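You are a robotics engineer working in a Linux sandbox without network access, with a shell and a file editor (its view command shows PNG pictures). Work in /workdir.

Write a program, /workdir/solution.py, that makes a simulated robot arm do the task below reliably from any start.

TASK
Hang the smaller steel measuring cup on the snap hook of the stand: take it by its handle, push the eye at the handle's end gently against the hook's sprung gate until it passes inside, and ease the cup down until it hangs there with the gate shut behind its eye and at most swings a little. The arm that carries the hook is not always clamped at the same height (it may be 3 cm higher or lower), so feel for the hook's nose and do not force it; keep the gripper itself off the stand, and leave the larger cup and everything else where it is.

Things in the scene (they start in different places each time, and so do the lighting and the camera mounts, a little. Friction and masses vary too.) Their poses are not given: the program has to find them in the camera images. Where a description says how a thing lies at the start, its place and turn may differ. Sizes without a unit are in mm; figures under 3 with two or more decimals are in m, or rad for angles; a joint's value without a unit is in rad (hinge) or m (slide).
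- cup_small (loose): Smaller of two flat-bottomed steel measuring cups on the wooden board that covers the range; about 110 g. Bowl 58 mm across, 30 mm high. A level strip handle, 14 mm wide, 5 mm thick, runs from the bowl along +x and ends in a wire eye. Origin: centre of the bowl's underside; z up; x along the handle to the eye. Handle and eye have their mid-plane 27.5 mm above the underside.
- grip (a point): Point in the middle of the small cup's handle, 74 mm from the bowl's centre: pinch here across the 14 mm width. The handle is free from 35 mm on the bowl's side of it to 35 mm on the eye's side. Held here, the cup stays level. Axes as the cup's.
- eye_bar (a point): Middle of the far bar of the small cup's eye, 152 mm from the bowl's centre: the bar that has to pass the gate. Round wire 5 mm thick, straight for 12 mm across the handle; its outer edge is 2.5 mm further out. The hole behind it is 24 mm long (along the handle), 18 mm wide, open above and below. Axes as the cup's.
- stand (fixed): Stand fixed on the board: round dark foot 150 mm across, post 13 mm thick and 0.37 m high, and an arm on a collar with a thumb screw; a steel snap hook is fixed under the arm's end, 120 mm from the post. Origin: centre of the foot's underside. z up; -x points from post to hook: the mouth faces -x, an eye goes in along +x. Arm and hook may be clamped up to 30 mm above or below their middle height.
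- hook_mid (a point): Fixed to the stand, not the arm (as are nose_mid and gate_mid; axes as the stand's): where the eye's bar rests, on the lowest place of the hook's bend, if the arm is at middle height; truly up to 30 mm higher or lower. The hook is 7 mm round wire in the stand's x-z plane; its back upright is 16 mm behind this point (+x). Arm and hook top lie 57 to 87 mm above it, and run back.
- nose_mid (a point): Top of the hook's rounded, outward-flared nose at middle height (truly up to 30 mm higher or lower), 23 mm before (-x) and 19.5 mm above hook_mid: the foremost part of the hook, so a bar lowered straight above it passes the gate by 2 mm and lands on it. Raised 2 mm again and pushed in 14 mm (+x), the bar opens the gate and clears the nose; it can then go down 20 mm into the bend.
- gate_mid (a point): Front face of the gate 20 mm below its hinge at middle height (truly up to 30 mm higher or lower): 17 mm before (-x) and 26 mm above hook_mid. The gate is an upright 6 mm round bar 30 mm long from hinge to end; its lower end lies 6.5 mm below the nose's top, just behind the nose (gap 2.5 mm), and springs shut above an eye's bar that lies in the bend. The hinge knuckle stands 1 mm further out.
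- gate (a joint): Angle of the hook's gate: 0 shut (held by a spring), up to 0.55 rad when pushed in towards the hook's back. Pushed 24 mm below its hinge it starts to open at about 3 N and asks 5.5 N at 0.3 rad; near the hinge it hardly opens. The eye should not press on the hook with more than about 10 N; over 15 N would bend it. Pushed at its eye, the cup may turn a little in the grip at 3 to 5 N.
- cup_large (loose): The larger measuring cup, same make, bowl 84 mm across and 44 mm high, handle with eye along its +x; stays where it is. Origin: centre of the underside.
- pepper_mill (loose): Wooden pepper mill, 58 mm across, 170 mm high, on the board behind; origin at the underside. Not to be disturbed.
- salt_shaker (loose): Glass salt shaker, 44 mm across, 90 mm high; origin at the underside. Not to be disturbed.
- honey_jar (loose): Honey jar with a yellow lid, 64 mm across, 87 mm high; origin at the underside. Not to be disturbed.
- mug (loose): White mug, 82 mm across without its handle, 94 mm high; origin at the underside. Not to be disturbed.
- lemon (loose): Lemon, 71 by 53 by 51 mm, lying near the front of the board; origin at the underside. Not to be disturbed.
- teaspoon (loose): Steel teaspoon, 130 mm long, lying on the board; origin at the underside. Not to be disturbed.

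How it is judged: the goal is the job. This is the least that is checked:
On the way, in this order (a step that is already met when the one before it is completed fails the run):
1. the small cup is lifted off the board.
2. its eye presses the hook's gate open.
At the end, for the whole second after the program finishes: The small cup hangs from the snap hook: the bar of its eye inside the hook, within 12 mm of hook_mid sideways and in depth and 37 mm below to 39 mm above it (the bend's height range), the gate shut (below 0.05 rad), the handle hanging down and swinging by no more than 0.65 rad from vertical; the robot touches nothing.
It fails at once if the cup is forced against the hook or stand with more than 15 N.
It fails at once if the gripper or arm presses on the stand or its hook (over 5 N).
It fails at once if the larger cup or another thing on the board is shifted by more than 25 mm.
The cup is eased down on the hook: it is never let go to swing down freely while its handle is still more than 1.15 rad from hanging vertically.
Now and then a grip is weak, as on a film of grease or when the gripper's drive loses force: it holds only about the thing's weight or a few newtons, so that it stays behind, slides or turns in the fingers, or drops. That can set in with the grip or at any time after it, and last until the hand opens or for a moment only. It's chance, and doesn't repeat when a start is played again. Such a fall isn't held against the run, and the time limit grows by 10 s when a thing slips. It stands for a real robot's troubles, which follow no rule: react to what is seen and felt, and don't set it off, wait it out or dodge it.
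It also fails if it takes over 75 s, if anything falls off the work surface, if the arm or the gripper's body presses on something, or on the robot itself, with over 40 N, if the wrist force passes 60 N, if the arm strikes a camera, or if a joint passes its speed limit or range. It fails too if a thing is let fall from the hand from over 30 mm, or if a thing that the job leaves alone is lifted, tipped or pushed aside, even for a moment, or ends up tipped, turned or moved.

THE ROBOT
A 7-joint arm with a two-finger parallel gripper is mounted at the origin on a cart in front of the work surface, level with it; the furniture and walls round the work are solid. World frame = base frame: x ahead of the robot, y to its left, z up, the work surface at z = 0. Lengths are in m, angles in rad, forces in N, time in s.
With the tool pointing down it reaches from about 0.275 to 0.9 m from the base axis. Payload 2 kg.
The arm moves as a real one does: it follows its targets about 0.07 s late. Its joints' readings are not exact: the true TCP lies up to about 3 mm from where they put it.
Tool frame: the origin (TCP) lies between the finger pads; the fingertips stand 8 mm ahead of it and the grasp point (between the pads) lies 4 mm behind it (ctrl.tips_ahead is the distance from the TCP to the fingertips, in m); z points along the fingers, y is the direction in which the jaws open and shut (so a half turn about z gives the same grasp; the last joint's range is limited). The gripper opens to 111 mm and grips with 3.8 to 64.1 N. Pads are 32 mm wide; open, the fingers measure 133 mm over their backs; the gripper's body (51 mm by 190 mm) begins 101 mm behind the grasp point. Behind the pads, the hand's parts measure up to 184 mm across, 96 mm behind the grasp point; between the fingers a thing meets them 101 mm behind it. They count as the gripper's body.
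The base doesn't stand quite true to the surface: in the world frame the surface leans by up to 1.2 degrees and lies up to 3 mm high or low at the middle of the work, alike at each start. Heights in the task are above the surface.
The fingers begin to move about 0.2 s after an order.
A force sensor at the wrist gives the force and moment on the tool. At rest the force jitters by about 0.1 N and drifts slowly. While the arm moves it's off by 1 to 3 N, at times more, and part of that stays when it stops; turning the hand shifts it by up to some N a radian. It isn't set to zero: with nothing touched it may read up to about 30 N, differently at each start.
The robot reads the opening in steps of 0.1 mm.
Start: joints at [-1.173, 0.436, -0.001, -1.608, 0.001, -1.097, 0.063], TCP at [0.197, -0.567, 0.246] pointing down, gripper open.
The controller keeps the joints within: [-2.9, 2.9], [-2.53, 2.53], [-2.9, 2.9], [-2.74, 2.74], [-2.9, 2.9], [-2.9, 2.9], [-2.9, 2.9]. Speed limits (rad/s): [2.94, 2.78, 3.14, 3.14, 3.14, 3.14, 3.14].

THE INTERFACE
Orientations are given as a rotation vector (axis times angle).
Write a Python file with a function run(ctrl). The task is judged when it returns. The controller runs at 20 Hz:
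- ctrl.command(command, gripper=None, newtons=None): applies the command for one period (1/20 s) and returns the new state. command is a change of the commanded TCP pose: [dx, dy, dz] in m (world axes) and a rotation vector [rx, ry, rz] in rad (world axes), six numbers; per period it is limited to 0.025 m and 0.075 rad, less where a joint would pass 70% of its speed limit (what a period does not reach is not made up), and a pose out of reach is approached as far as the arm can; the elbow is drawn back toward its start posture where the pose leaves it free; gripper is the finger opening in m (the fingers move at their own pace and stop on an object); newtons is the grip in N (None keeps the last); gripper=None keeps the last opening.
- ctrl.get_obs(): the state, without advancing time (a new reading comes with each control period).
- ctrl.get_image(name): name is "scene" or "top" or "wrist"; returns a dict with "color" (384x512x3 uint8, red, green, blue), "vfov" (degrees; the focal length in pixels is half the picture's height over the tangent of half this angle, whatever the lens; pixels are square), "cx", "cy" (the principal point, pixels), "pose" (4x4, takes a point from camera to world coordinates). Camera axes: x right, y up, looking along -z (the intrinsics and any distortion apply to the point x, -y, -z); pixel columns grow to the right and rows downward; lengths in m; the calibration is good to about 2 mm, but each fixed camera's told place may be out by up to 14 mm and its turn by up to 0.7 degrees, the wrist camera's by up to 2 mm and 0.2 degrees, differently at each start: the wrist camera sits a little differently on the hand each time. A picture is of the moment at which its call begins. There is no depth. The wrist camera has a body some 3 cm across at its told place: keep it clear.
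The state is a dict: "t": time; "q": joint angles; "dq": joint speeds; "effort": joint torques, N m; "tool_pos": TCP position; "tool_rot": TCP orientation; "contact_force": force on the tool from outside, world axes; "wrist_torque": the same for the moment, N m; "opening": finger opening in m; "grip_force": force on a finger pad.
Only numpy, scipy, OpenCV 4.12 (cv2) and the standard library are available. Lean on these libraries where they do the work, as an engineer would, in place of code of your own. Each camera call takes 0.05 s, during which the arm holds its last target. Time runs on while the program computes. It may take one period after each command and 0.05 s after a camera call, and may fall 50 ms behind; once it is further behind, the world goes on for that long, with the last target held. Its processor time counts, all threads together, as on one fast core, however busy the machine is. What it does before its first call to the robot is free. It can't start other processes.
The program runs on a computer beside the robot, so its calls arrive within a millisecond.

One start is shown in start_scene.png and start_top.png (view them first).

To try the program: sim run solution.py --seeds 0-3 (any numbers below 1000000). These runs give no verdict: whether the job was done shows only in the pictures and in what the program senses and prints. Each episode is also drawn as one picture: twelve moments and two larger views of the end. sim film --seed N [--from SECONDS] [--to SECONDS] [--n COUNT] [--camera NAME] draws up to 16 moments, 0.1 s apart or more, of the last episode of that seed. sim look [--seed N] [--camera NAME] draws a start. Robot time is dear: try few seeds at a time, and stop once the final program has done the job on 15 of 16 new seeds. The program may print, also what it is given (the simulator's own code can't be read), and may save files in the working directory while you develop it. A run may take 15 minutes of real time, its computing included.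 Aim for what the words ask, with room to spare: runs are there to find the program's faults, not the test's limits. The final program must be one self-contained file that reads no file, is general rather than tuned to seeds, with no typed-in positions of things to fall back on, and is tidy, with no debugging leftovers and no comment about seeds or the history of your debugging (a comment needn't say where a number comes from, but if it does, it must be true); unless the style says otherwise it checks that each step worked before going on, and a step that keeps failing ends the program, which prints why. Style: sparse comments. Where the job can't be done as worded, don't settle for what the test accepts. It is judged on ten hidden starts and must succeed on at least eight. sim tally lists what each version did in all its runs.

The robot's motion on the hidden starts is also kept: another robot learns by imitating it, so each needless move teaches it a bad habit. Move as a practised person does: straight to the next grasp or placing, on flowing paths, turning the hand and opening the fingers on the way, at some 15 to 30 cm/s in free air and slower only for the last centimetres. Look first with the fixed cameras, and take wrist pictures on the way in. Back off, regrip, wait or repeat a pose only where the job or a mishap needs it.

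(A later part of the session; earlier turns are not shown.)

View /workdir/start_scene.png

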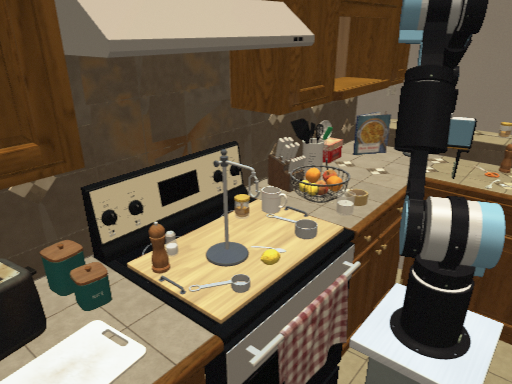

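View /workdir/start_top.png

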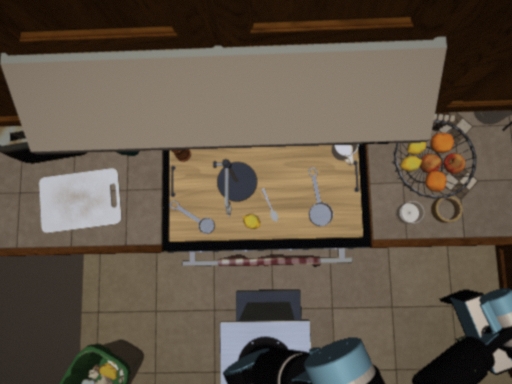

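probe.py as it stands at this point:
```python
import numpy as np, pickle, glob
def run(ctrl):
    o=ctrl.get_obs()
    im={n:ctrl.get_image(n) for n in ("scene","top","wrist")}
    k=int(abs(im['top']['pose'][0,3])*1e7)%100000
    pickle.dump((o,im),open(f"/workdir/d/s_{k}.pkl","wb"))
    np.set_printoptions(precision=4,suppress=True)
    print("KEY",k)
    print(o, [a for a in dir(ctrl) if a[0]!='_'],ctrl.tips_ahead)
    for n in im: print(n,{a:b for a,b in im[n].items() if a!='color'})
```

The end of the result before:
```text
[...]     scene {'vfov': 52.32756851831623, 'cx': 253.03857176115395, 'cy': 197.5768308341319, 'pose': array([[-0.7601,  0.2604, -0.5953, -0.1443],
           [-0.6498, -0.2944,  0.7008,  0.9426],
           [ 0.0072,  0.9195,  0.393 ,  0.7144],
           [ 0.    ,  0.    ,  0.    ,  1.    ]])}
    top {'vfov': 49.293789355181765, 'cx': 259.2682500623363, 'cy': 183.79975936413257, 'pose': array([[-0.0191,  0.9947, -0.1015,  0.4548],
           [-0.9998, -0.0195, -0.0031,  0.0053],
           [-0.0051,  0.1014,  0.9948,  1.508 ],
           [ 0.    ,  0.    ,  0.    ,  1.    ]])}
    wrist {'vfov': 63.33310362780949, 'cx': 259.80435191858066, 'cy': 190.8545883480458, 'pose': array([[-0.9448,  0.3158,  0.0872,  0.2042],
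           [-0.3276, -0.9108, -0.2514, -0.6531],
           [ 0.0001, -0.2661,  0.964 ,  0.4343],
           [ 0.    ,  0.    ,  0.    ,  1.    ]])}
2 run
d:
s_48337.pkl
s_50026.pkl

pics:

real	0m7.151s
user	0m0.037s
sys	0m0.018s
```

```bash
cd /workdir; sed -i '/print(o/d;/for n in im: print/d' probe.py; sim run probe.py --seeds 0-15 | grep -E "^seed|KEY" | paste - - | awk '{gsub(":","",$2); print "mv d/s_"$NF".pkl d/start"$2".pkl"}' | sh; ls d pics
cat > m.py <<'E'
import pickle,cv2,numpy as np
T=[];S=[]
for i in range(16):
    o,im=pickle.load(open(f'd/start{i}.pkl','rb'))
    T.append(cv2.resize(im['top']['color'][125:265,145:385,::-1],None,fx=2,fy=2,interpolation=cv2.INTER_CUBIC))
    S.append(cv2.resize(im['scene']['color'][130:330,120:370,::-1],None,fx=2,fy=2,interpolation=cv2.INTER_CUBIC))
g=lambda L:np.vstack([np.hstack(L[i:i+4]) for i in range(0,16,4)])
cv2.imwrite('pics/T.png',g(T));cv2.imwrite('pics/S.png',g(S))
E
python3 m.py
```

View /workdir/pics/T.png

View /workdir/pics/S.png

```text
d:
start0.pkl
start1.pkl
start10.pkl
start11.pkl
start12.pkl
start13.pkl
start14.pkl
start15.pkl
start2.pkl
start3.pkl
start4.pkl
start5.pkl
start6.pkl
start7.pkl
start8.pkl
start9.pkl

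pics:
```

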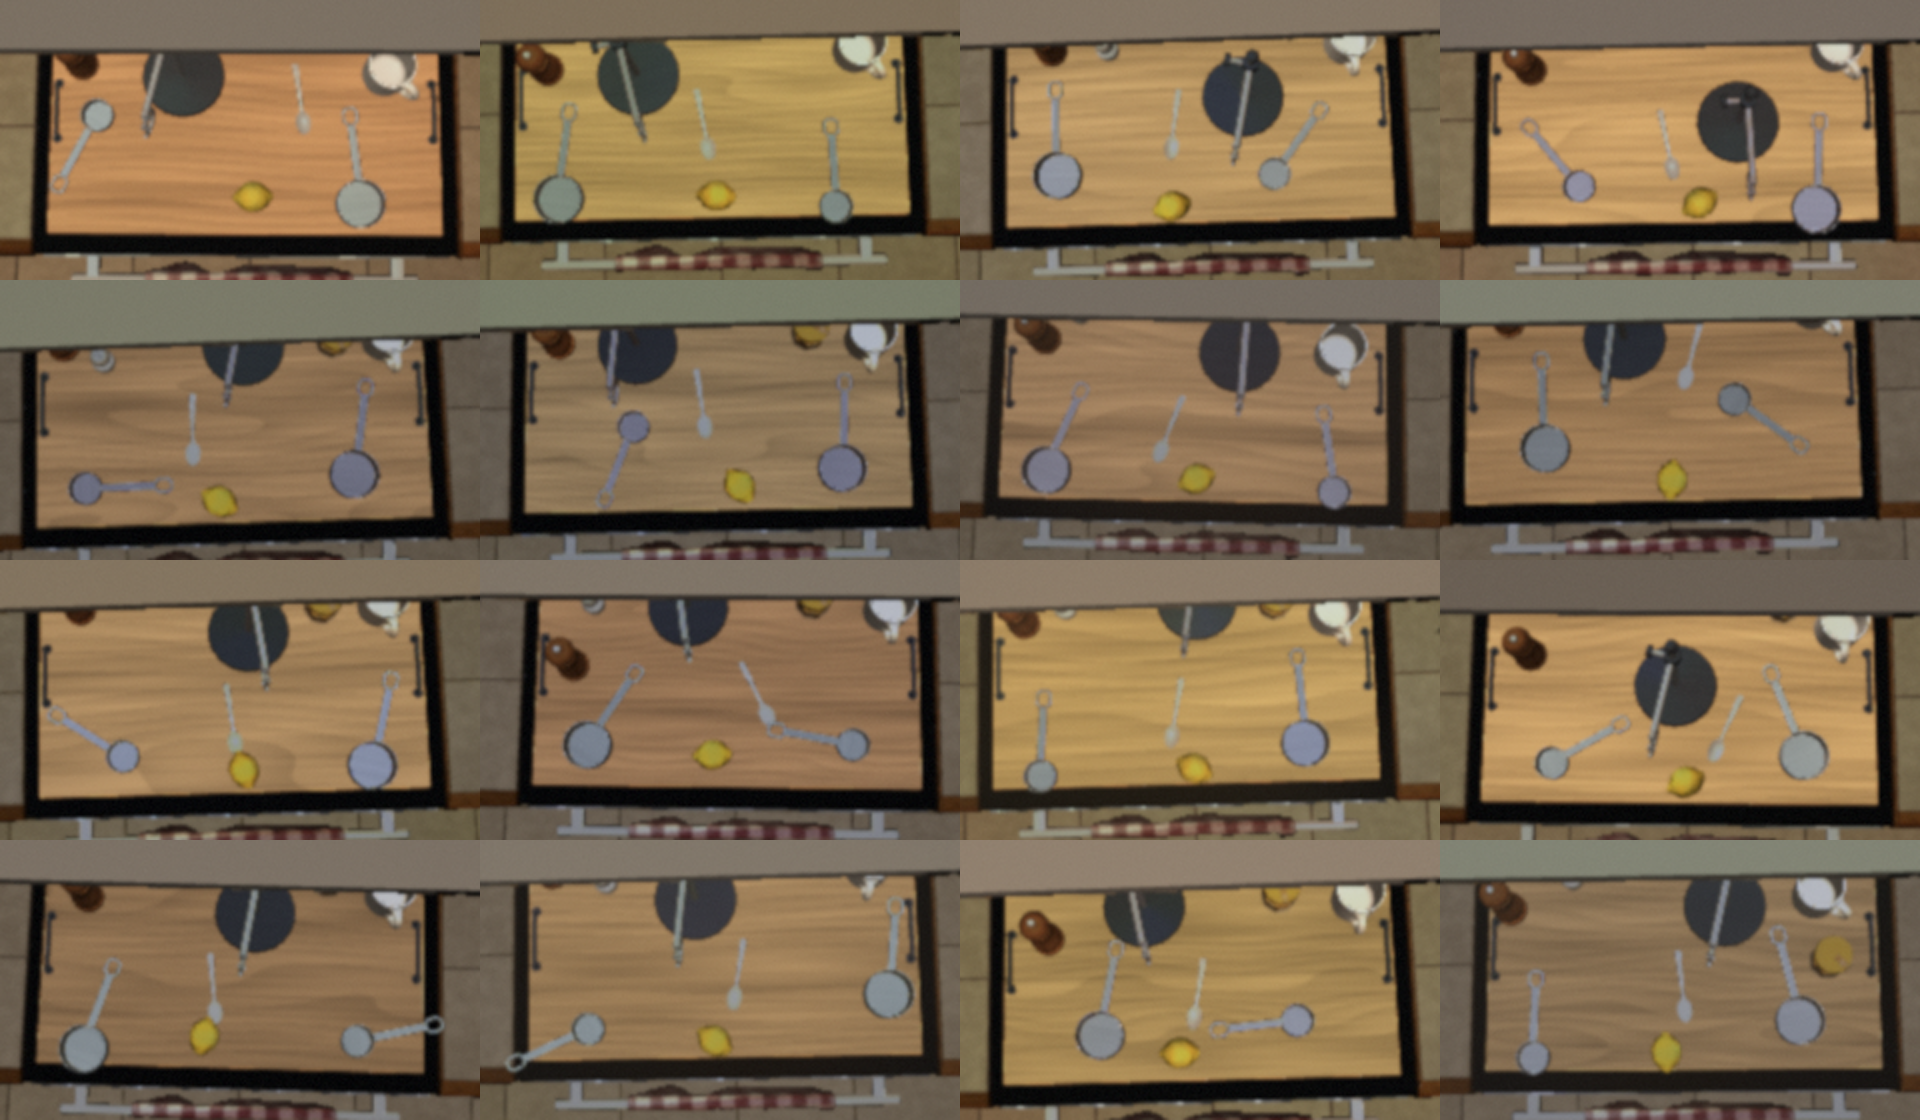

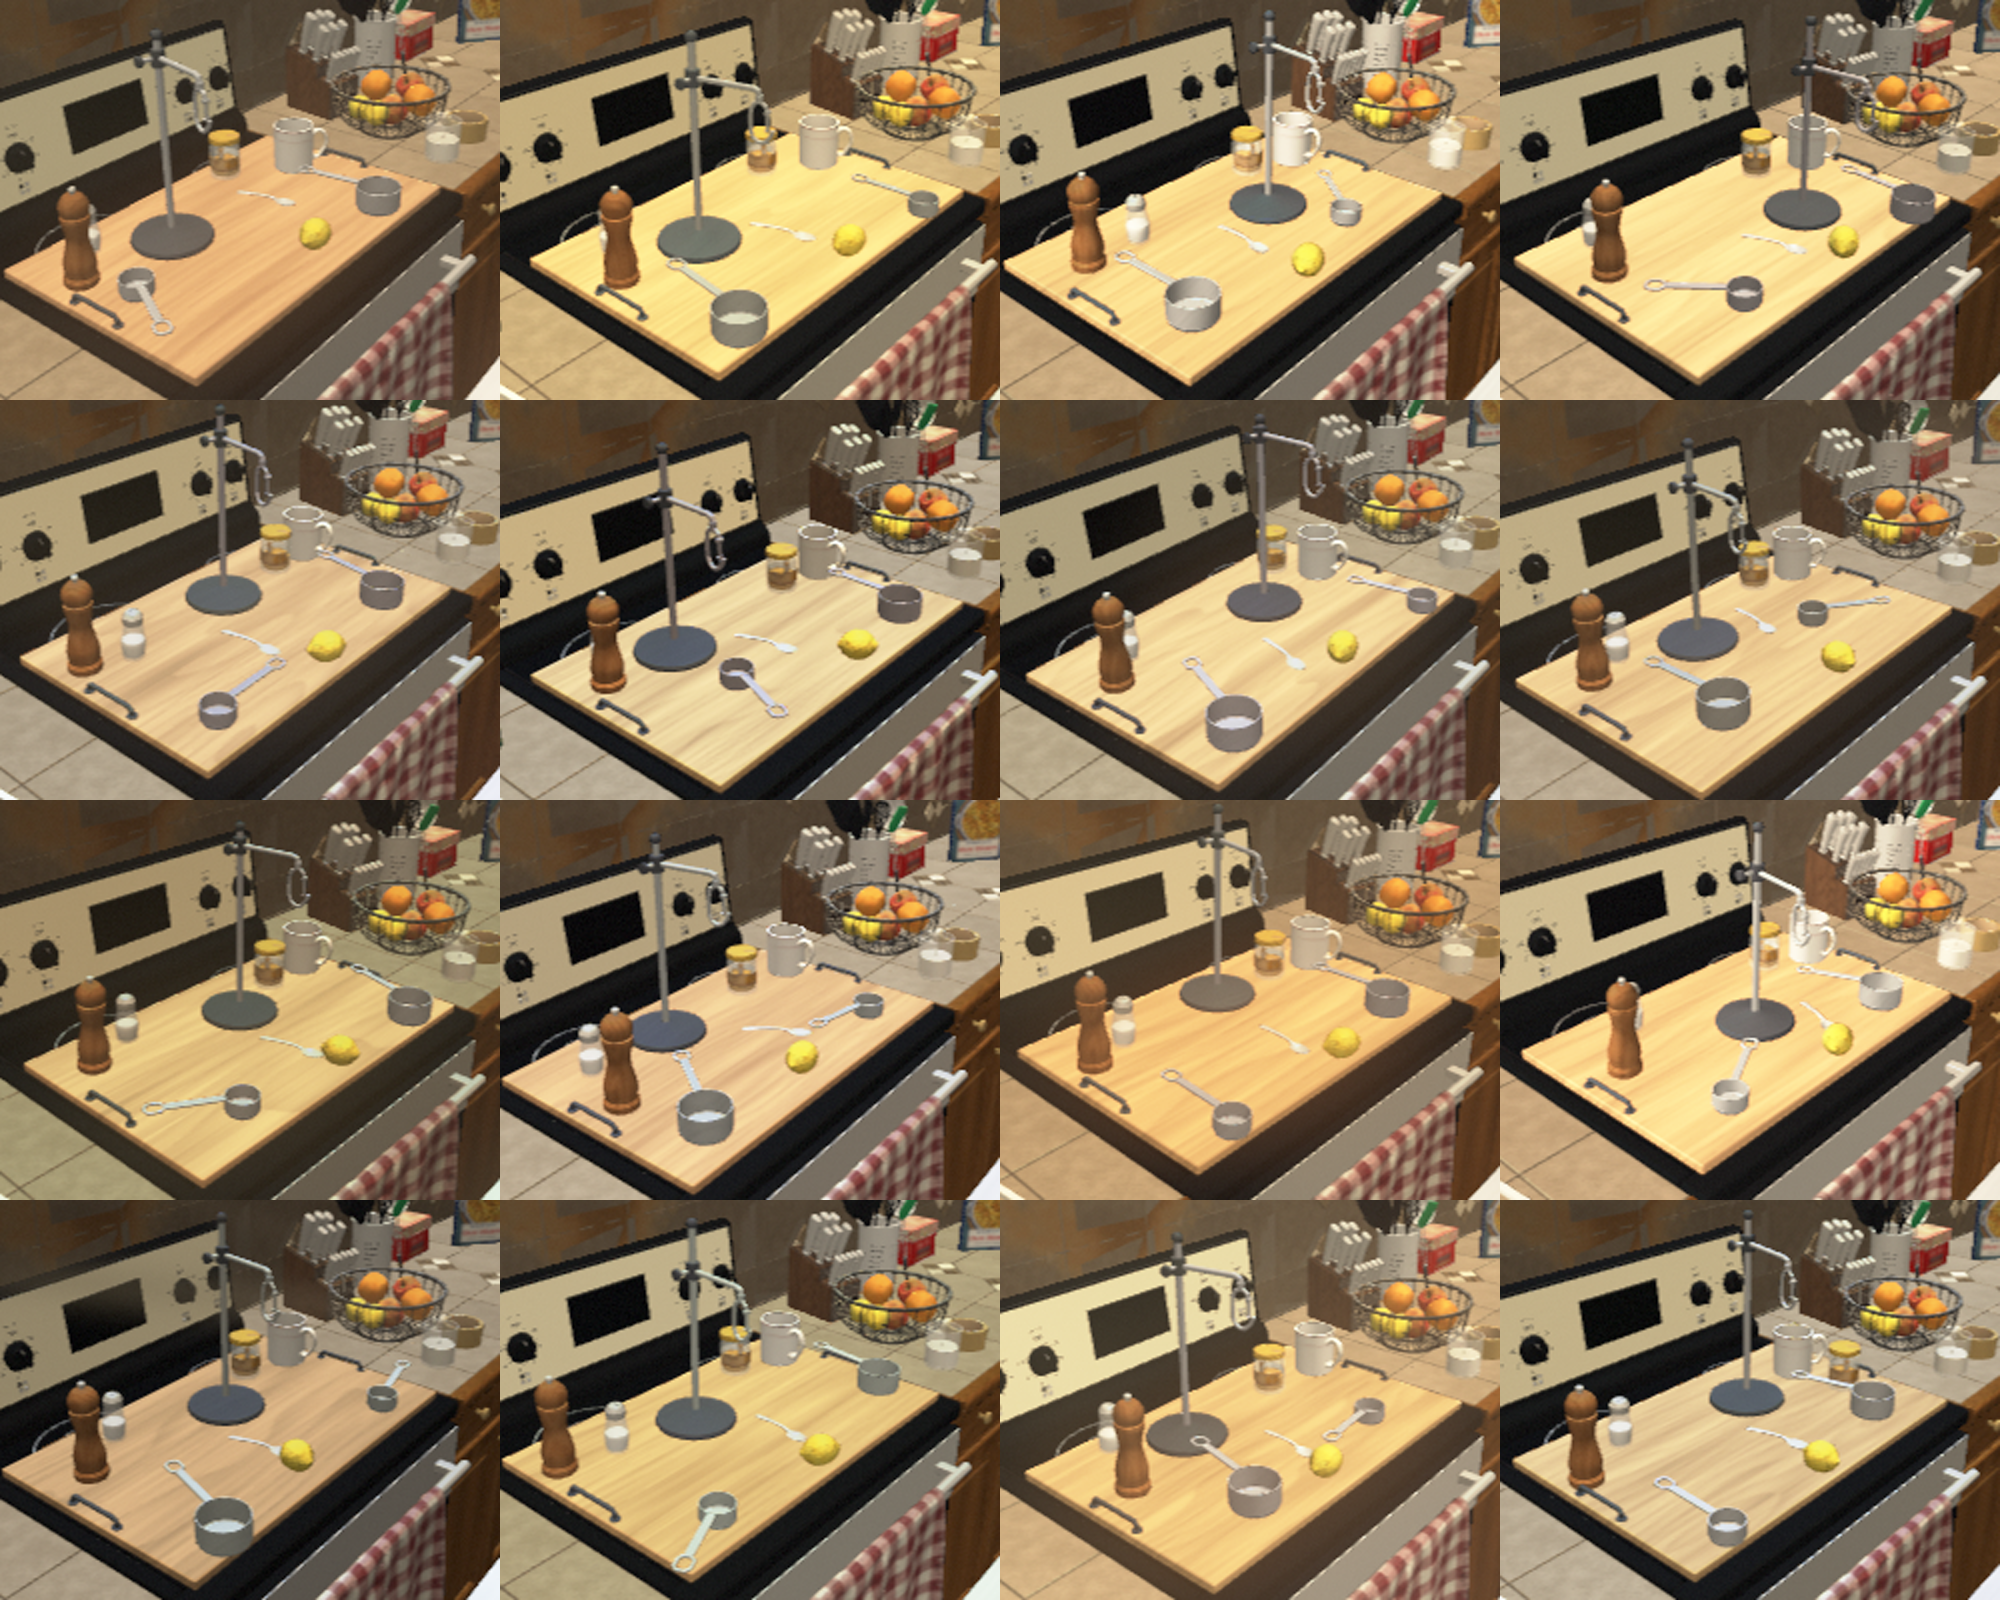

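```bash
cd /workdir; cat > u.py <<'E'
import pickle,cv2,numpy as np
from scipy.spatial.transform import Rotation as Rot
np.set_printoptions(precision=4,suppress=True,linewidth=160)
def ray(im,u,v):
    f=192/np.tan(np.radians(im['vfov'])/2)
    d=im['pose'][:3,:3]@np.array([(u-im['cx'])/f,-(v-im['cy'])/f,-1]);return im['pose'][:3,3],d/np.linalg.norm(d)
def onz(im,u,v,z):
    o,d=ray(im,u,v);return o+d*(z-o[2])/d[2]
def tri(rs):
    A=sum(np.eye(3)-np.outer(d,d) for o,d in rs);b=sum((np.eye(3)-np.outer(d,d))@o for o,d in rs);return np.linalg.solve(A,b)
E
python3 -c "
from u import *
o,im=pickle.load(open('d/start11.pkl','rb'))
T=lambda x,y:ray(im['top'],145+(x-1440)/2,125+(y-560)/2)
S=lambda x,y:ray(im['scene'],120+(x-1500)/2,130+(y-800)/2)
print('foot',tri([T(1675,685),S(1755,1018)]))
print('top',tri([T(1671,648),S(1758,822)]))
print('armend',tri([T(1652,745),S(1802,893)]))
print('cup',tri([T(1552,763),S(1730,1090)]))
print('eye',tri([T(1620,724),S(1749,1044)]))
for p in [(1482,800),(1882,805),(1490,615),(1875,615)]: print(onz(im['top'],145+(p[0]-1440)/2,125+(p[1]-560)/2,0))
cv2.imwrite('pics/a.png',cv2.resize(np.hstack([im[k]['color'][:,:,::-1] for k in im]),None,fx=1.3,fy=1.3))
"
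```

View /workdir/pics/a.png

```text
foot [ 0.6341 -0.0012  0.0306]
top [0.6363 0.0066 0.3978]
armend [0.5127 0.0336 0.315 ]
cup [0.4932 0.2122 0.0469]
eye [0.5621 0.0946 0.0477]
[0.423 0.338 0.   ]
[ 0.4224 -0.3755  0.    ]
[0.7604 0.3378 0.    ]
[ 0.7679 -0.3711  0.    ]
```

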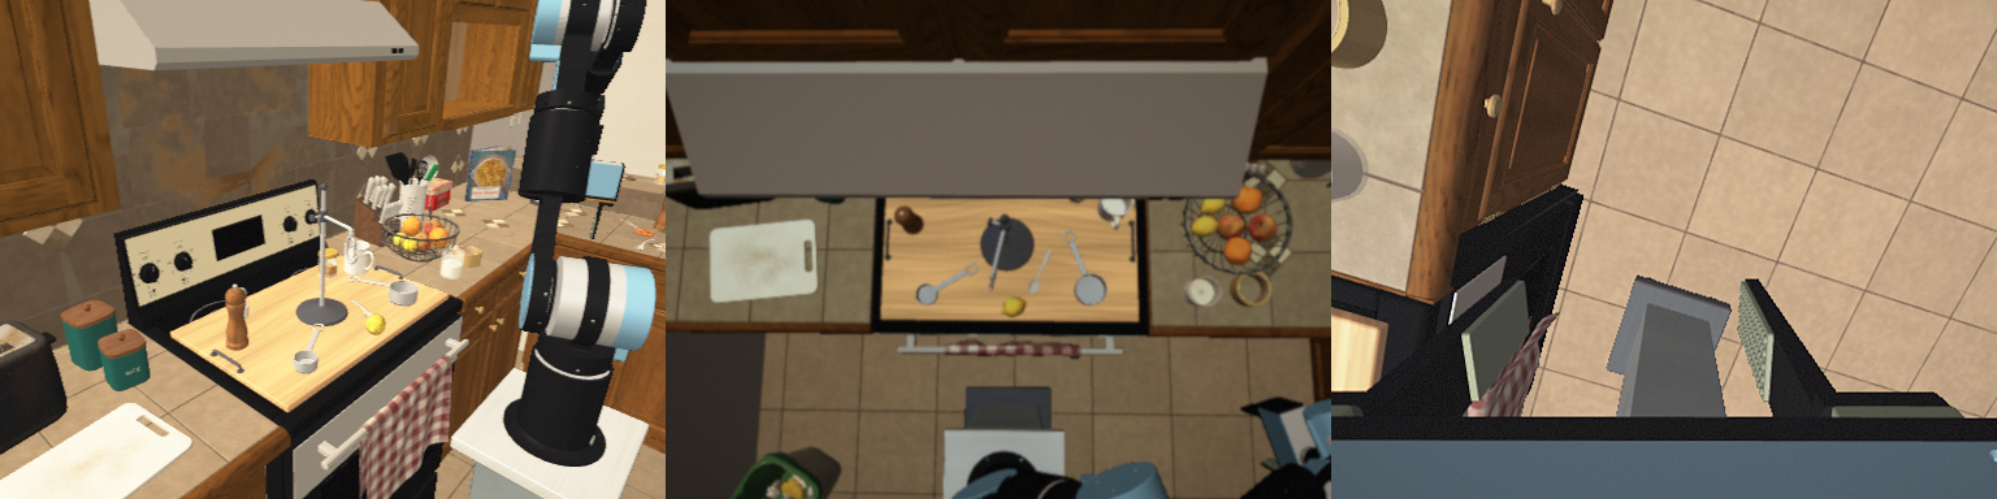

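```bash
cd /workdir; cat > ex1.py <<'E'
import numpy as np, pickle
from scipy.spatial.transform import Rotation as Rot
def ori(yaw,pitch=0): return Rot.from_euler('z',yaw)*Rot.from_euler('y',-pitch)*Rot.from_euler('x',np.pi)
def run(ctrl):
    o=ctrl.get_obs(); S=dict(p=o['tool_pos'].copy(),R=Rot.from_rotvec(o['tool_rot'])); log=[]; ims=[]
    def go(p,R,T):
        p0,R0=S['p'],S['R']; rv=(R*R0.inv()).as_rotvec(); n=int(T*20)
        for i in range(1,n+9):
            s=min(i/n,1); s=s*s*(3-2*s)
            pn=p0+s*(np.array(p)-p0); Rn=Rot.from_rotvec(rv*s)*R0
            o=ctrl.command(np.r_[pn-S['p'],(Rn*S['R'].inv()).as_rotvec()]); S['p'],S['R']=pn,Rn
            log.append((o,pn,Rn.as_rotvec()))
        print(round(o['t'],2),o['q'].round(2),(o['tool_pos']-pn).round(4),(Rot.from_rotvec(o['tool_rot'])*Rn.inv()).as_rotvec().round(3),o['contact_force'].round(1))
        ims.append((ctrl.get_obs(),ctrl.get_image('wrist')))
    H=np.array([.53,.02,.26])
    def look(t,yaw,pitch,d,T):
        R=ori(yaw,pitch); cam=t-d*R.apply([-.266,0,.964]); go(cam-R.apply([.0845,.021,-.1885]),R,T)
    go([.38,-.3,.3],ori(0,.5),2)
    look(H,1.36,1.1,.36,2.5)
    look(H,1.36,1.4,.25,1.5)
    look(H,.9,1.2,.26,1.5)
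    look(H,.4,1.0,.26,1.5)
    look(H,-.2,.9,.26,1.5)
    go([.42,.05,.25],ori(-.2),2)
    go([.36,.06,.25],ori(-.2),1)
    go([.40,.15,.2],ori(-.6),1)
    go([.48,.22,.14],ori(-1.04),1.5)
    go([.38,.1,.22],ori(-.2),1.5)
    go([.45,.04,.18],ori(-.2,.6),1.5)
    go([.48,.035,.16],ori(-.2,1.),1.5)
    go([.5,.03,.15],ori(-.2,1.25),1.5)
    pickle.dump((log,ims),open('/workdir/d/ex1.pkl','wb'))
    go([.51,.03,.15],ori(-.2,1.5),2)
    pickle.dump((log,ims),open('/workdir/d/ex1.pkl','wb'))
E
sim run ex1.py --seeds 11; python3 -c "
from u import *
log,ims=pickle.load(open('d/ex1.pkl','rb'))
L=[i['color'][:,:,::-1] for o,i in ims][:12]
cv2.imwrite('pics/a.png',np.vstack([np.hstack(L[i:i+4]) for i in range(0,12,4)]))"; ls pics
```

View /workdir/pics/a.png

```text
seed 11: ran (32.05 s)
  peaks (forces smoothed over 0.04 s; joint_speed as a share of its limit): {'wrist_N': 3.72, 'joint_speed': 0.75}
  printed:
    2.4 [-0.95  0.01  0.08 -2.08  0.54 -0.79 -1.2 ] [-0.0001 -0.0005  0.0005] [ 0.    -0.001 -0.   ] [-10.9   7.1  -7.8]
    5.35 [-0.97  0.47  0.31 -1.72  0.81 -1.6  -2.26] [ 0.0001 -0.0003  0.0007] [ 0.002 -0.     0.001] [-10.3   5.9  -8.7]
    7.3 [-0.96  0.73  0.39 -1.87  0.96 -1.48 -2.51] [ 0.0005 -0.0002  0.001 ] [ 0.002 -0.001 -0.   ] [-10.5   5.1  -9.3]
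    9.25 [-0.94  0.41  0.2  -2.24  1.27 -1.22 -2.59] [ 0.0001 -0.0005  0.0004] [ 0.001 -0.    -0.   ] [-11.5   5.5  -8.7]
    11.2 [-0.57  0.01  0.03 -2.49  1.68 -0.75 -2.35] [ 0.     -0.001   0.0002] [ 0.002 -0.    -0.002] [-11.9   6.7  -8.4]
    13.15 [-0.87 -0.46  0.98 -2.61  2.54 -0.07 -2.09] [-0.0006 -0.0001  0.0004] [ 0.002 -0.002 -0.001] [-12.1   7.8  -8. ]
    15.6 [-0.6   0.09  0.86 -2.16  2.9   0.94 -2.55] [ 0.0039  0.0269 -0.0246] [-0.124 -0.034  0.003] [-9.5  8.  -7.7]
    17.05 [-1.26  0.35  2.   -2.27  2.67  1.14 -1.94] [ 0.0129  0.027  -0.0267] [-0.123 -0.029  0.001] [-9.6  7.6 -7.9]
    18.5 [-0.52  0.37  1.19 -2.12  2.64  1.04 -1.59] [ 0.0136  0.0251 -0.0264] [-0.126  0.021 -0.002] [-9.7  7.1 -7.9]
    20.45 [-0.13  0.6   0.78 -1.84  2.61  1.05 -1.21] [ 0.0131  0.026  -0.0267] [-0.104  0.073 -0.001] [-10.2   6.9  -8. ]
    22.4 [-0.6   0.13  1.04 -2.23  2.83  0.9  -2.3 ] [ 0.0126  0.027  -0.0272] [-0.122 -0.027  0.001] [-9.4  7.6 -7.9]
    24.35 [ 0.08  0.21  0.45 -2.44  1.64  0.59 -1.06] [ 0.0124  0.0273 -0.0262] [-0.102 -0.033 -0.063] [-11.4   8.   -8. ]
    26.3 [ 0.83  0.7  -0.14 -2.51  0.99  1.01  0.04] [ 0.0129  0.0271 -0.0268] [-0.07  -0.038 -0.096] [-12.7   8.1  -8.3]
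    28.25 [ 1.21  1.26 -0.53 -2.44  0.94  1.05  0.68] [ 0.0132  0.0268 -0.0263] [-0.045 -0.045 -0.109] [-13.2   8.3  -9. ]
    30.7 [ 1.49  1.79 -0.77 -2.3   1.12  0.81  1.04] [ 0.0132  0.0266 -0.0264] [-0.018 -0.05  -0.115] [-13.7   8.3  -9.6]
seed 11 drawn, picture: /workdir/pics/film_19_11.png
1 run
S.png
T.png
a.png
film_19_11.png
```

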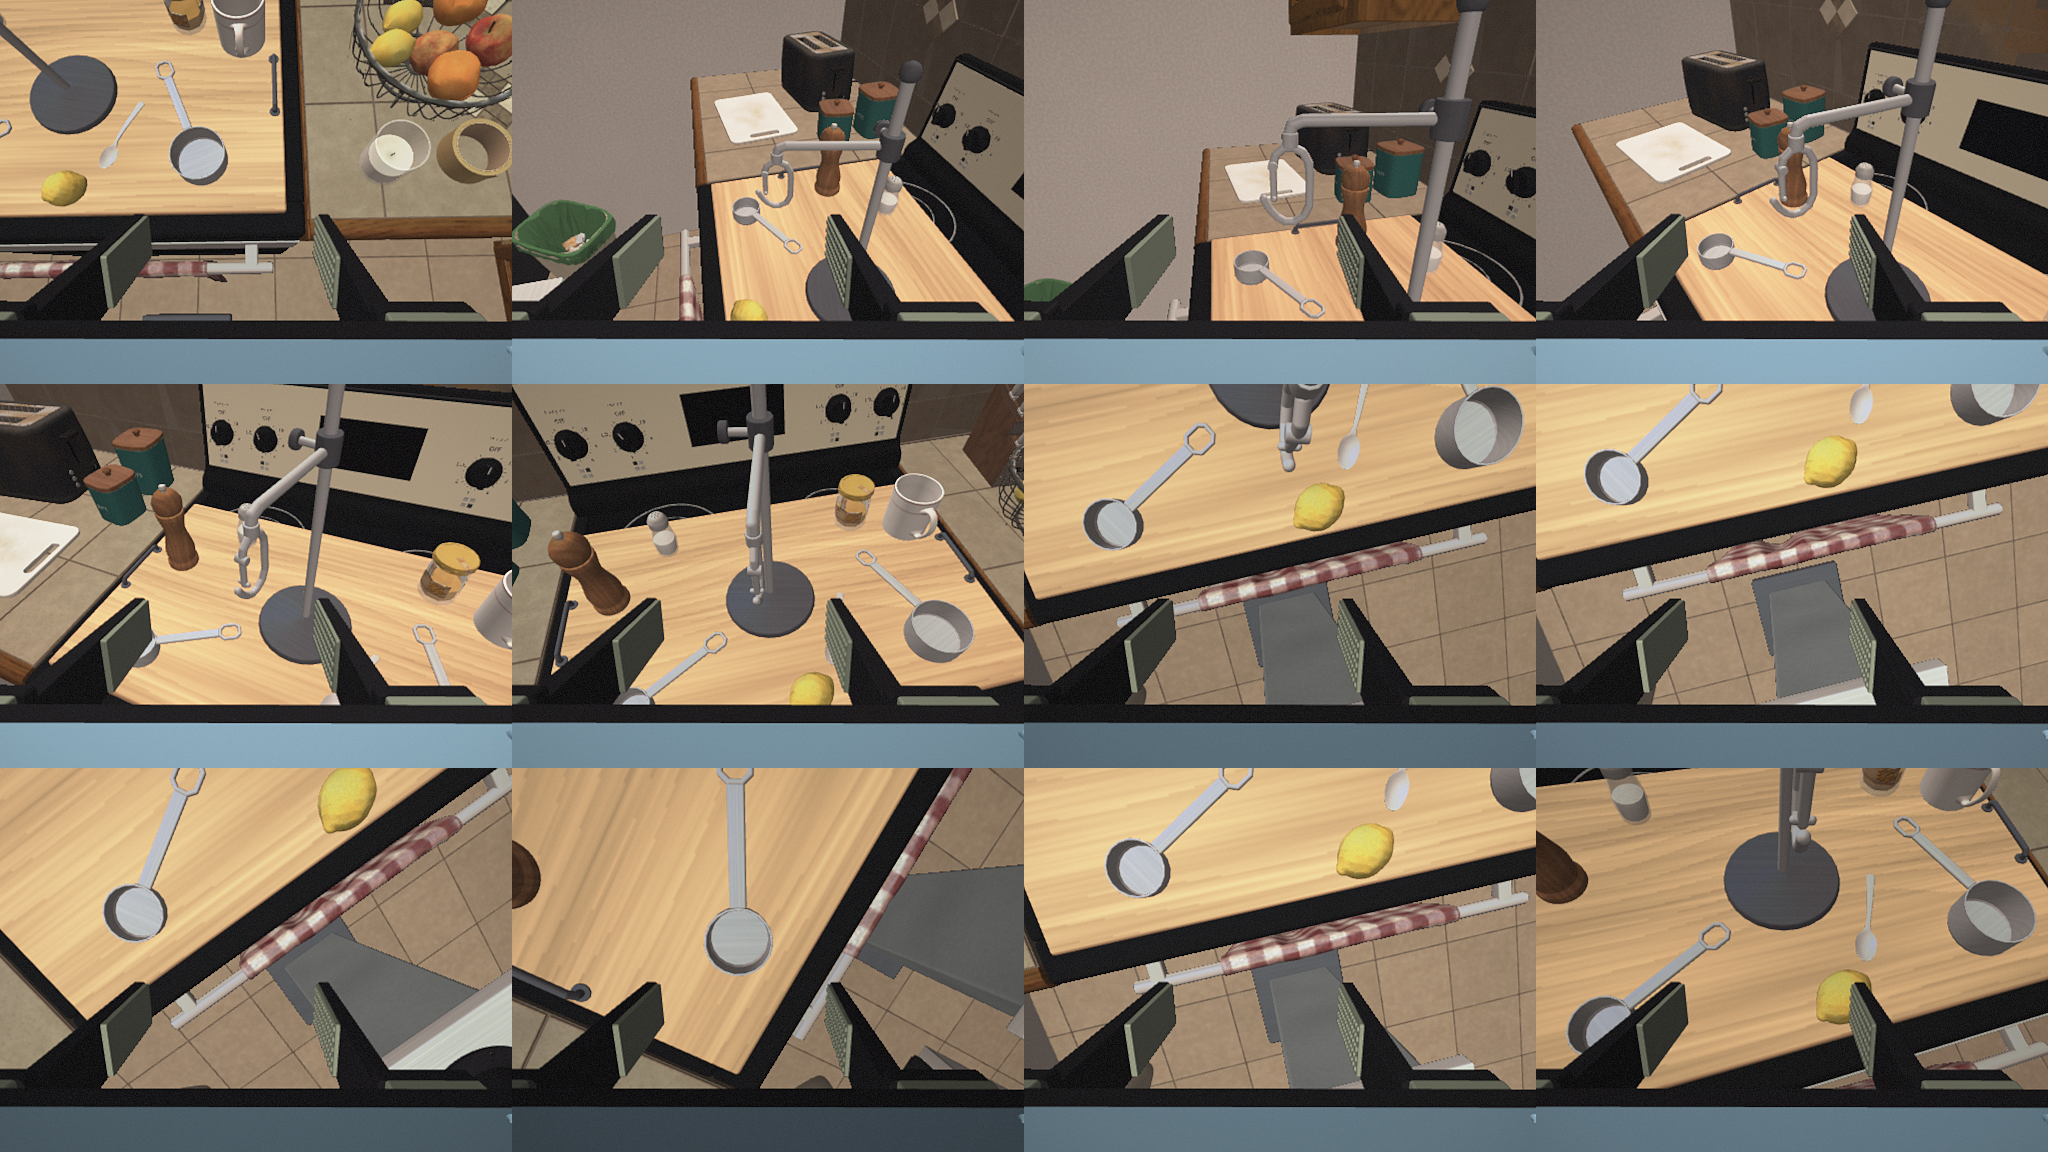

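View /workdir/pics/film_19_11.png

```bash
cd /workdir; cat > kin.py <<'E'
from u import *
from scipy.optimize import least_squares
log,ims=pickle.load(open('d/ex1.pkl','rb'))
Q=np.array([l[0]['q'] for l in log])[::4];P=np.array([l[0]['tool_pos'] for l in log])[::4];R=Rot.from_rotvec([l[0]['tool_rot'] for l in log][::4])
def fk(x,sg):
    r=Rot.identity(len(Q));p=np.zeros((len(Q),3))
    for i,a in enumerate('zyzyzyz'):
        r=r*Rot.from_euler(a,sg[i]*Q[:,i:i+1]);p=p+r.apply(x[3*i:3*i+3])
    return p,r
sg=[1,1,1,-1,1,-1,1]
p,r=fk(np.zeros(21),sg);d=(r.inv()*R).as_matrix();print(d.mean(0),d.std(0).max())
s=least_squares(lambda x:np.r_[(fk(x,sg)[0]-P).ravel(),x*1e-4],np.zeros(21));print(s.x.reshape(7,3),np.abs(s.fun).max())
for l in log[:110:2]: print(round(l[0]['t'],2),l[0]['contact_force'].round(2),l[0]['wrist_torque'].round(3),(l[0]['tool_pos']-l[1]))
for o,i in ims[:3]:
    T=np.eye(4);T[:3,:3]=Rot.from_rotvec(o['tool_rot']).as_matrix();T[:3,3]=o['tool_pos'];print(np.linalg.inv(T)@i['pose'])
a=cv2.resize(ims[2][1]['color'][100:240,215:315,::-1],None,fx=7,fy=7,interpolation=cv2.INTER_CUBIC)
b=cv2.resize(ims[4][1]['color'][100:240,200:300,::-1],None,fx=7,fy=7,interpolation=cv2.INTER_CUBIC)
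c=cv2.resize(ims[6][1]['color'][0:140,220:320,::-1],None,fx=7,fy=7,interpolation=cv2.INTER_CUBIC)
cv2.imwrite('pics/a.png',np.hstack([a,b,c]))
E
python3 kin.py
```

View /workdir/pics/a.png

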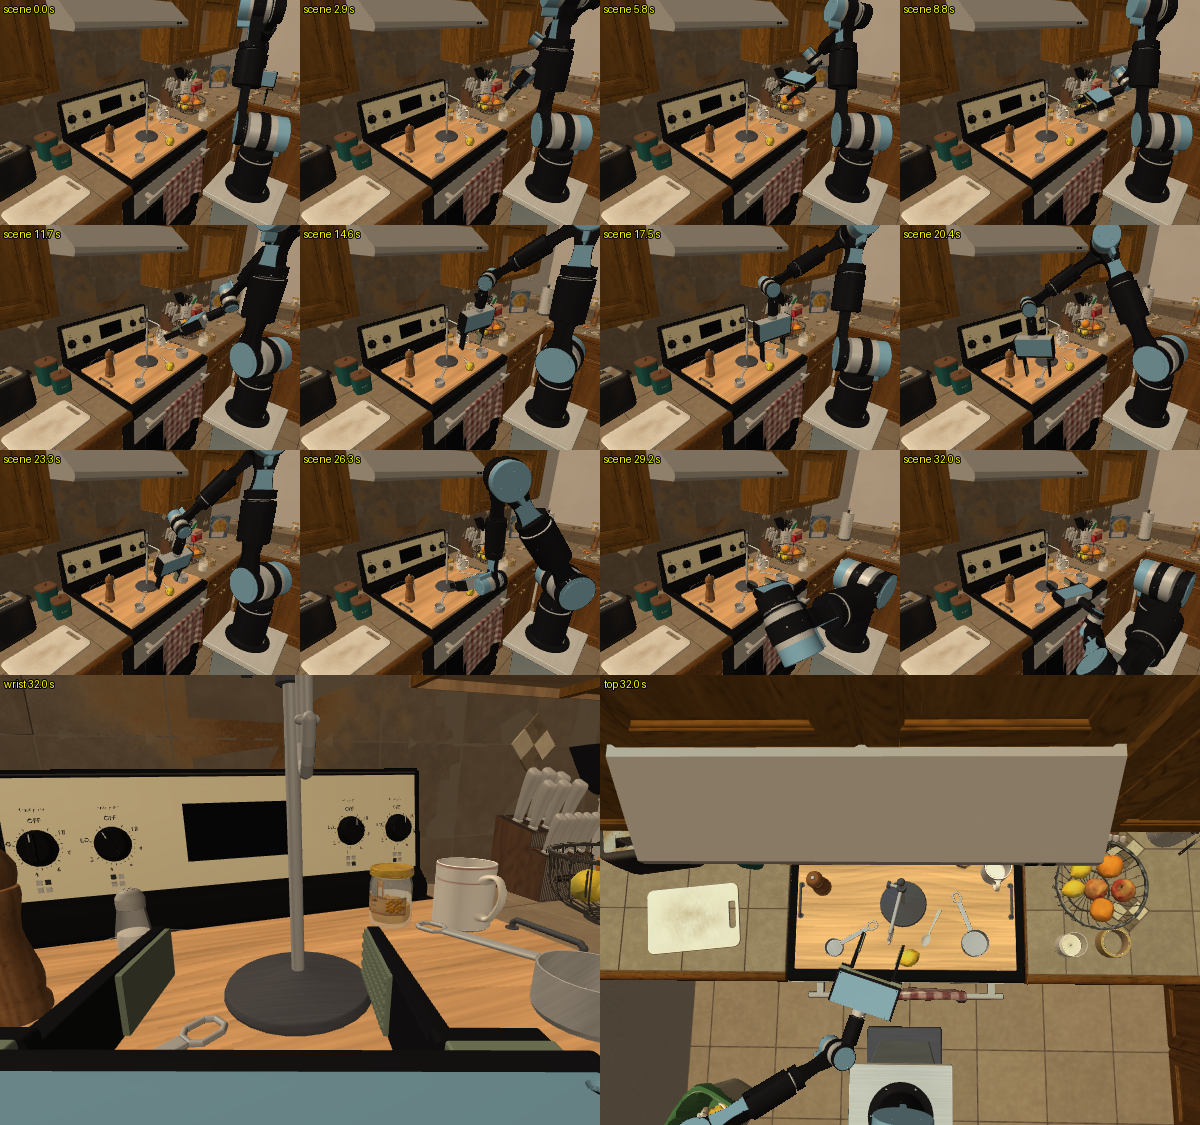

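```text
[[-1. -0.  0.]
 [ 0. -1.  0.]
 [ 0.  0.  1.]] 3.283190353295972e-16
[[ 0.      0.045   0.3076]
 [-0.      0.045   0.2641]
 [ 0.     -0.039   0.2641]
 [-0.     -0.039   0.2111]
 [-0.     -0.025   0.2111]
 [ 0.     -0.025   0.1736]
 [-0.     -0.      0.1736]] 3.0757999950246754e-05
0.05 [-10.85   6.84  -8.19] [ 0.043  0.01  -0.055] [-0.0003 -0.0005 -0.0001]
0.15 [-11.73   5.91  -8.  ] [-0.018  0.059 -0.061] [-0.0029 -0.0036 -0.0011]
0.25 [-11.1    6.57  -8.96] [ 0.004  0.045 -0.054] [-0.0047 -0.0057 -0.0023]
0.35 [-9.44  5.44 -8.12] [ 0.025  0.051 -0.048] [-0.0053 -0.007  -0.0021]
0.45 [-10.75   6.08  -8.1 ] [ 0.03   0.071 -0.043] [-0.006  -0.0085 -0.0015]
0.55 [-11.48   6.87  -8.4 ] [ 0.052  0.102 -0.041] [-0.0068 -0.0098 -0.0014]
0.65 [-10.02   8.15  -8.93] [ 0.059  0.129 -0.031] [-0.0076 -0.0107 -0.0015]
0.75 [-10.84   6.28  -8.97] [ 0.065  0.168 -0.015] [-0.0081 -0.0114 -0.0015]
0.85 [-9.23  5.41 -7.89] [ 0.075  0.189 -0.006] [-0.0085 -0.0119 -0.0014]
0.95 [-10.02   6.12  -8.64] [0.08  0.235 0.003] [-0.0087 -0.0122 -0.0013]
1.05 [-11.49   7.57  -7.73] [0.07  0.277 0.022] [-0.0088 -0.0122 -0.0011]
1.15 [-10.9    6.96  -9.89] [0.079 0.312 0.023] [-0.0088 -0.0121 -0.001 ]
1.25 [-11.76   8.88  -8.38] [0.054 0.352 0.047] [-0.0086 -0.0117 -0.0008]
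1.35 [-10.99   6.5   -8.66] [0.045 0.377 0.051] [-0.0082 -0.011  -0.0006]
1.45 [-9.75  5.66 -8.62] [0.022 0.412 0.071] [-0.0076 -0.0101 -0.0004]
1.55 [-11.34   7.69  -8.06] [0.007 0.441 0.071] [-0.0066 -0.0088 -0.0002]
1.65 [-10.91   7.8   -8.14] [-0.006  0.452  0.084] [-0.0049 -0.0069  0.    ]
1.75 [-10.37   8.2   -6.9 ] [-0.021  0.466  0.092] [-0.0037 -0.0051  0.0003]
1.85 [-10.37   6.78  -7.49] [-0.04   0.482  0.103] [-0.0024 -0.0031  0.0007]
1.95 [-10.72   7.88  -7.88] [-0.037  0.479  0.103] [-0.0008 -0.0009  0.0011]
2.05 [-10.55   7.41  -7.75] [-0.065  0.477  0.096] [0.0002 0.0008 0.0014]
2.15 [-10.68   7.29  -7.94] [-0.079  0.518  0.079] [-0.0003  0.0006  0.0011]
2.25 [-10.84   7.09  -7.68] [-0.081  0.504  0.073] [-0.0003 -0.0002  0.0008]
2.35 [-10.64   7.14  -7.73] [-0.082  0.507  0.085] [-0.0002 -0.0004  0.0006]
2.5 [-10.98   7.12  -7.55] [-0.078  0.517  0.075] [-0.     -0.0006  0.0005]
2.6 [-10.98   7.3   -7.45] [-0.1    0.51   0.071] [-0.0002 -0.0018  0.0007]
2.7 [-10.7    7.31  -7.4 ] [-0.098  0.521  0.072] [-0.0009 -0.0026  0.0006]
2.8 [-9.59  5.74 -7.45] [-0.147  0.539  0.06 ] [-0.0013 -0.0035  0.0004]
2.9 [-10.79   7.27  -7.37] [-0.154  0.529  0.078] [-0.0014 -0.0039  0.0002]
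3.0 [-10.93   7.77  -7.63] [-0.199  0.539  0.072] [-0.0017 -0.0044  0.0001]
3.1 [-10.58   6.16  -6.94] [-0.251  0.547  0.07 ] [-0.0021 -0.0052 -0.0001]
3.2 [-11.62   6.25  -7.98] [-0.305  0.552  0.06 ] [-0.0025 -0.0058 -0.0002]
3.3 [-11.07   6.75  -8.71] [-0.36   0.557  0.075] [-0.0032 -0.0068 -0.0003]
3.4 [-11.16   7.34  -8.6 ] [-0.437  0.554  0.069] [-0.0038 -0.0077 -0.0005]
3.5 [-10.89   5.96  -6.64] [-0.49   0.533  0.066] [-0.0039 -0.008  -0.0007]
3.6 [-11.2    5.85  -7.67] [-0.549  0.527  0.065] [-0.004  -0.0083 -0.0008]
3.7 [-12.08   7.61  -7.57] [-0.626  0.503  0.067] [-0.004  -0.0085 -0.0009]
3.8 [-11.4    6.39  -9.99] [-0.678  0.479  0.046] [-0.0039 -0.0085 -0.0011]
3.9 [-9.9   6.69 -9.99] [-0.747  0.442  0.048] [-0.0038 -0.0085 -0.0011]
4.0 [-9.61  6.74 -7.96] [-0.798  0.394  0.053] [-0.0036 -0.0083 -0.0012]
4.1 [-10.55   4.86  -9.29] [-0.863  0.364  0.047] [-0.0035 -0.0084 -0.0012]
4.2 [-11.75   6.1   -9.96] [-0.894  0.315  0.026] [-0.0028 -0.0082 -0.0008]
4.3 [-11.14   6.37 -10.91] [-0.941  0.27   0.025] [-0.0025 -0.0076 -0.0008]
4.4 [-9.93  6.34 -8.38] [-0.972  0.235  0.021] [-0.0022 -0.0067 -0.0007]
4.5 [-10.7    5.33  -8.49] [-0.983  0.176  0.009] [-0.0019 -0.0054 -0.0005]
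4.6 [-10.98   6.73  -8.38] [-1.01   0.144  0.005] [-0.0015 -0.0042 -0.0003]
4.7 [-10.79   5.88  -9.2 ] [-1.028  0.112 -0.002] [-0.0011 -0.0032 -0.    ]
4.8 [-10.24   6.36  -8.37] [-1.033  0.083 -0.002] [-0.0006 -0.0022  0.0002]
4.9 [-10.35   6.25  -8.73] [-1.029  0.072 -0.004] [-0.0002 -0.0012  0.0004]
5.0 [-10.09   5.52  -8.64] [-1.04   0.055 -0.009] [ 0.0003 -0.0003  0.0006]
5.1 [-10.49   5.61  -8.57] [-1.038  0.064 -0.001] [ 0.0002 -0.0003  0.0006]
5.2 [-10.29   5.85  -8.54] [-1.046  0.072  0.013] [ 0.0001 -0.0003  0.0007]
5.3 [-10.31   5.92  -8.63] [-1.044  0.066  0.006] [ 0.0001 -0.0003  0.0007]
5.45 [-10.22   5.81  -8.52] [-1.049  0.073  0.008] [ 0.     -0.0006  0.001 ]
5.55 [-10.29   5.84  -8.12] [-1.025  0.063  0.012] [-0.0004 -0.0024  0.0031]
[[-0.      0.9644  0.2646  0.0841]
 [ 1.      0.     -0.0001  0.0211]
 [-0.0001  0.2646 -0.9644 -0.1887]
 [ 0.      0.      0.      1.    ]]
[[-0.      0.9644  0.2646  0.0841]
 [ 1.      0.     -0.0001  0.0211]
 [-0.0001  0.2646 -0.9644 -0.1887]
 [ 0.      0.      0.      1.    ]]
[[-0.      0.9644  0.2646  0.0841]
 [ 1.      0.     -0.0001  0.0211]
 [-0.0001  0.2646 -0.9644 -0.1887]
 [ 0.      0.      0.      1.    ]]
```

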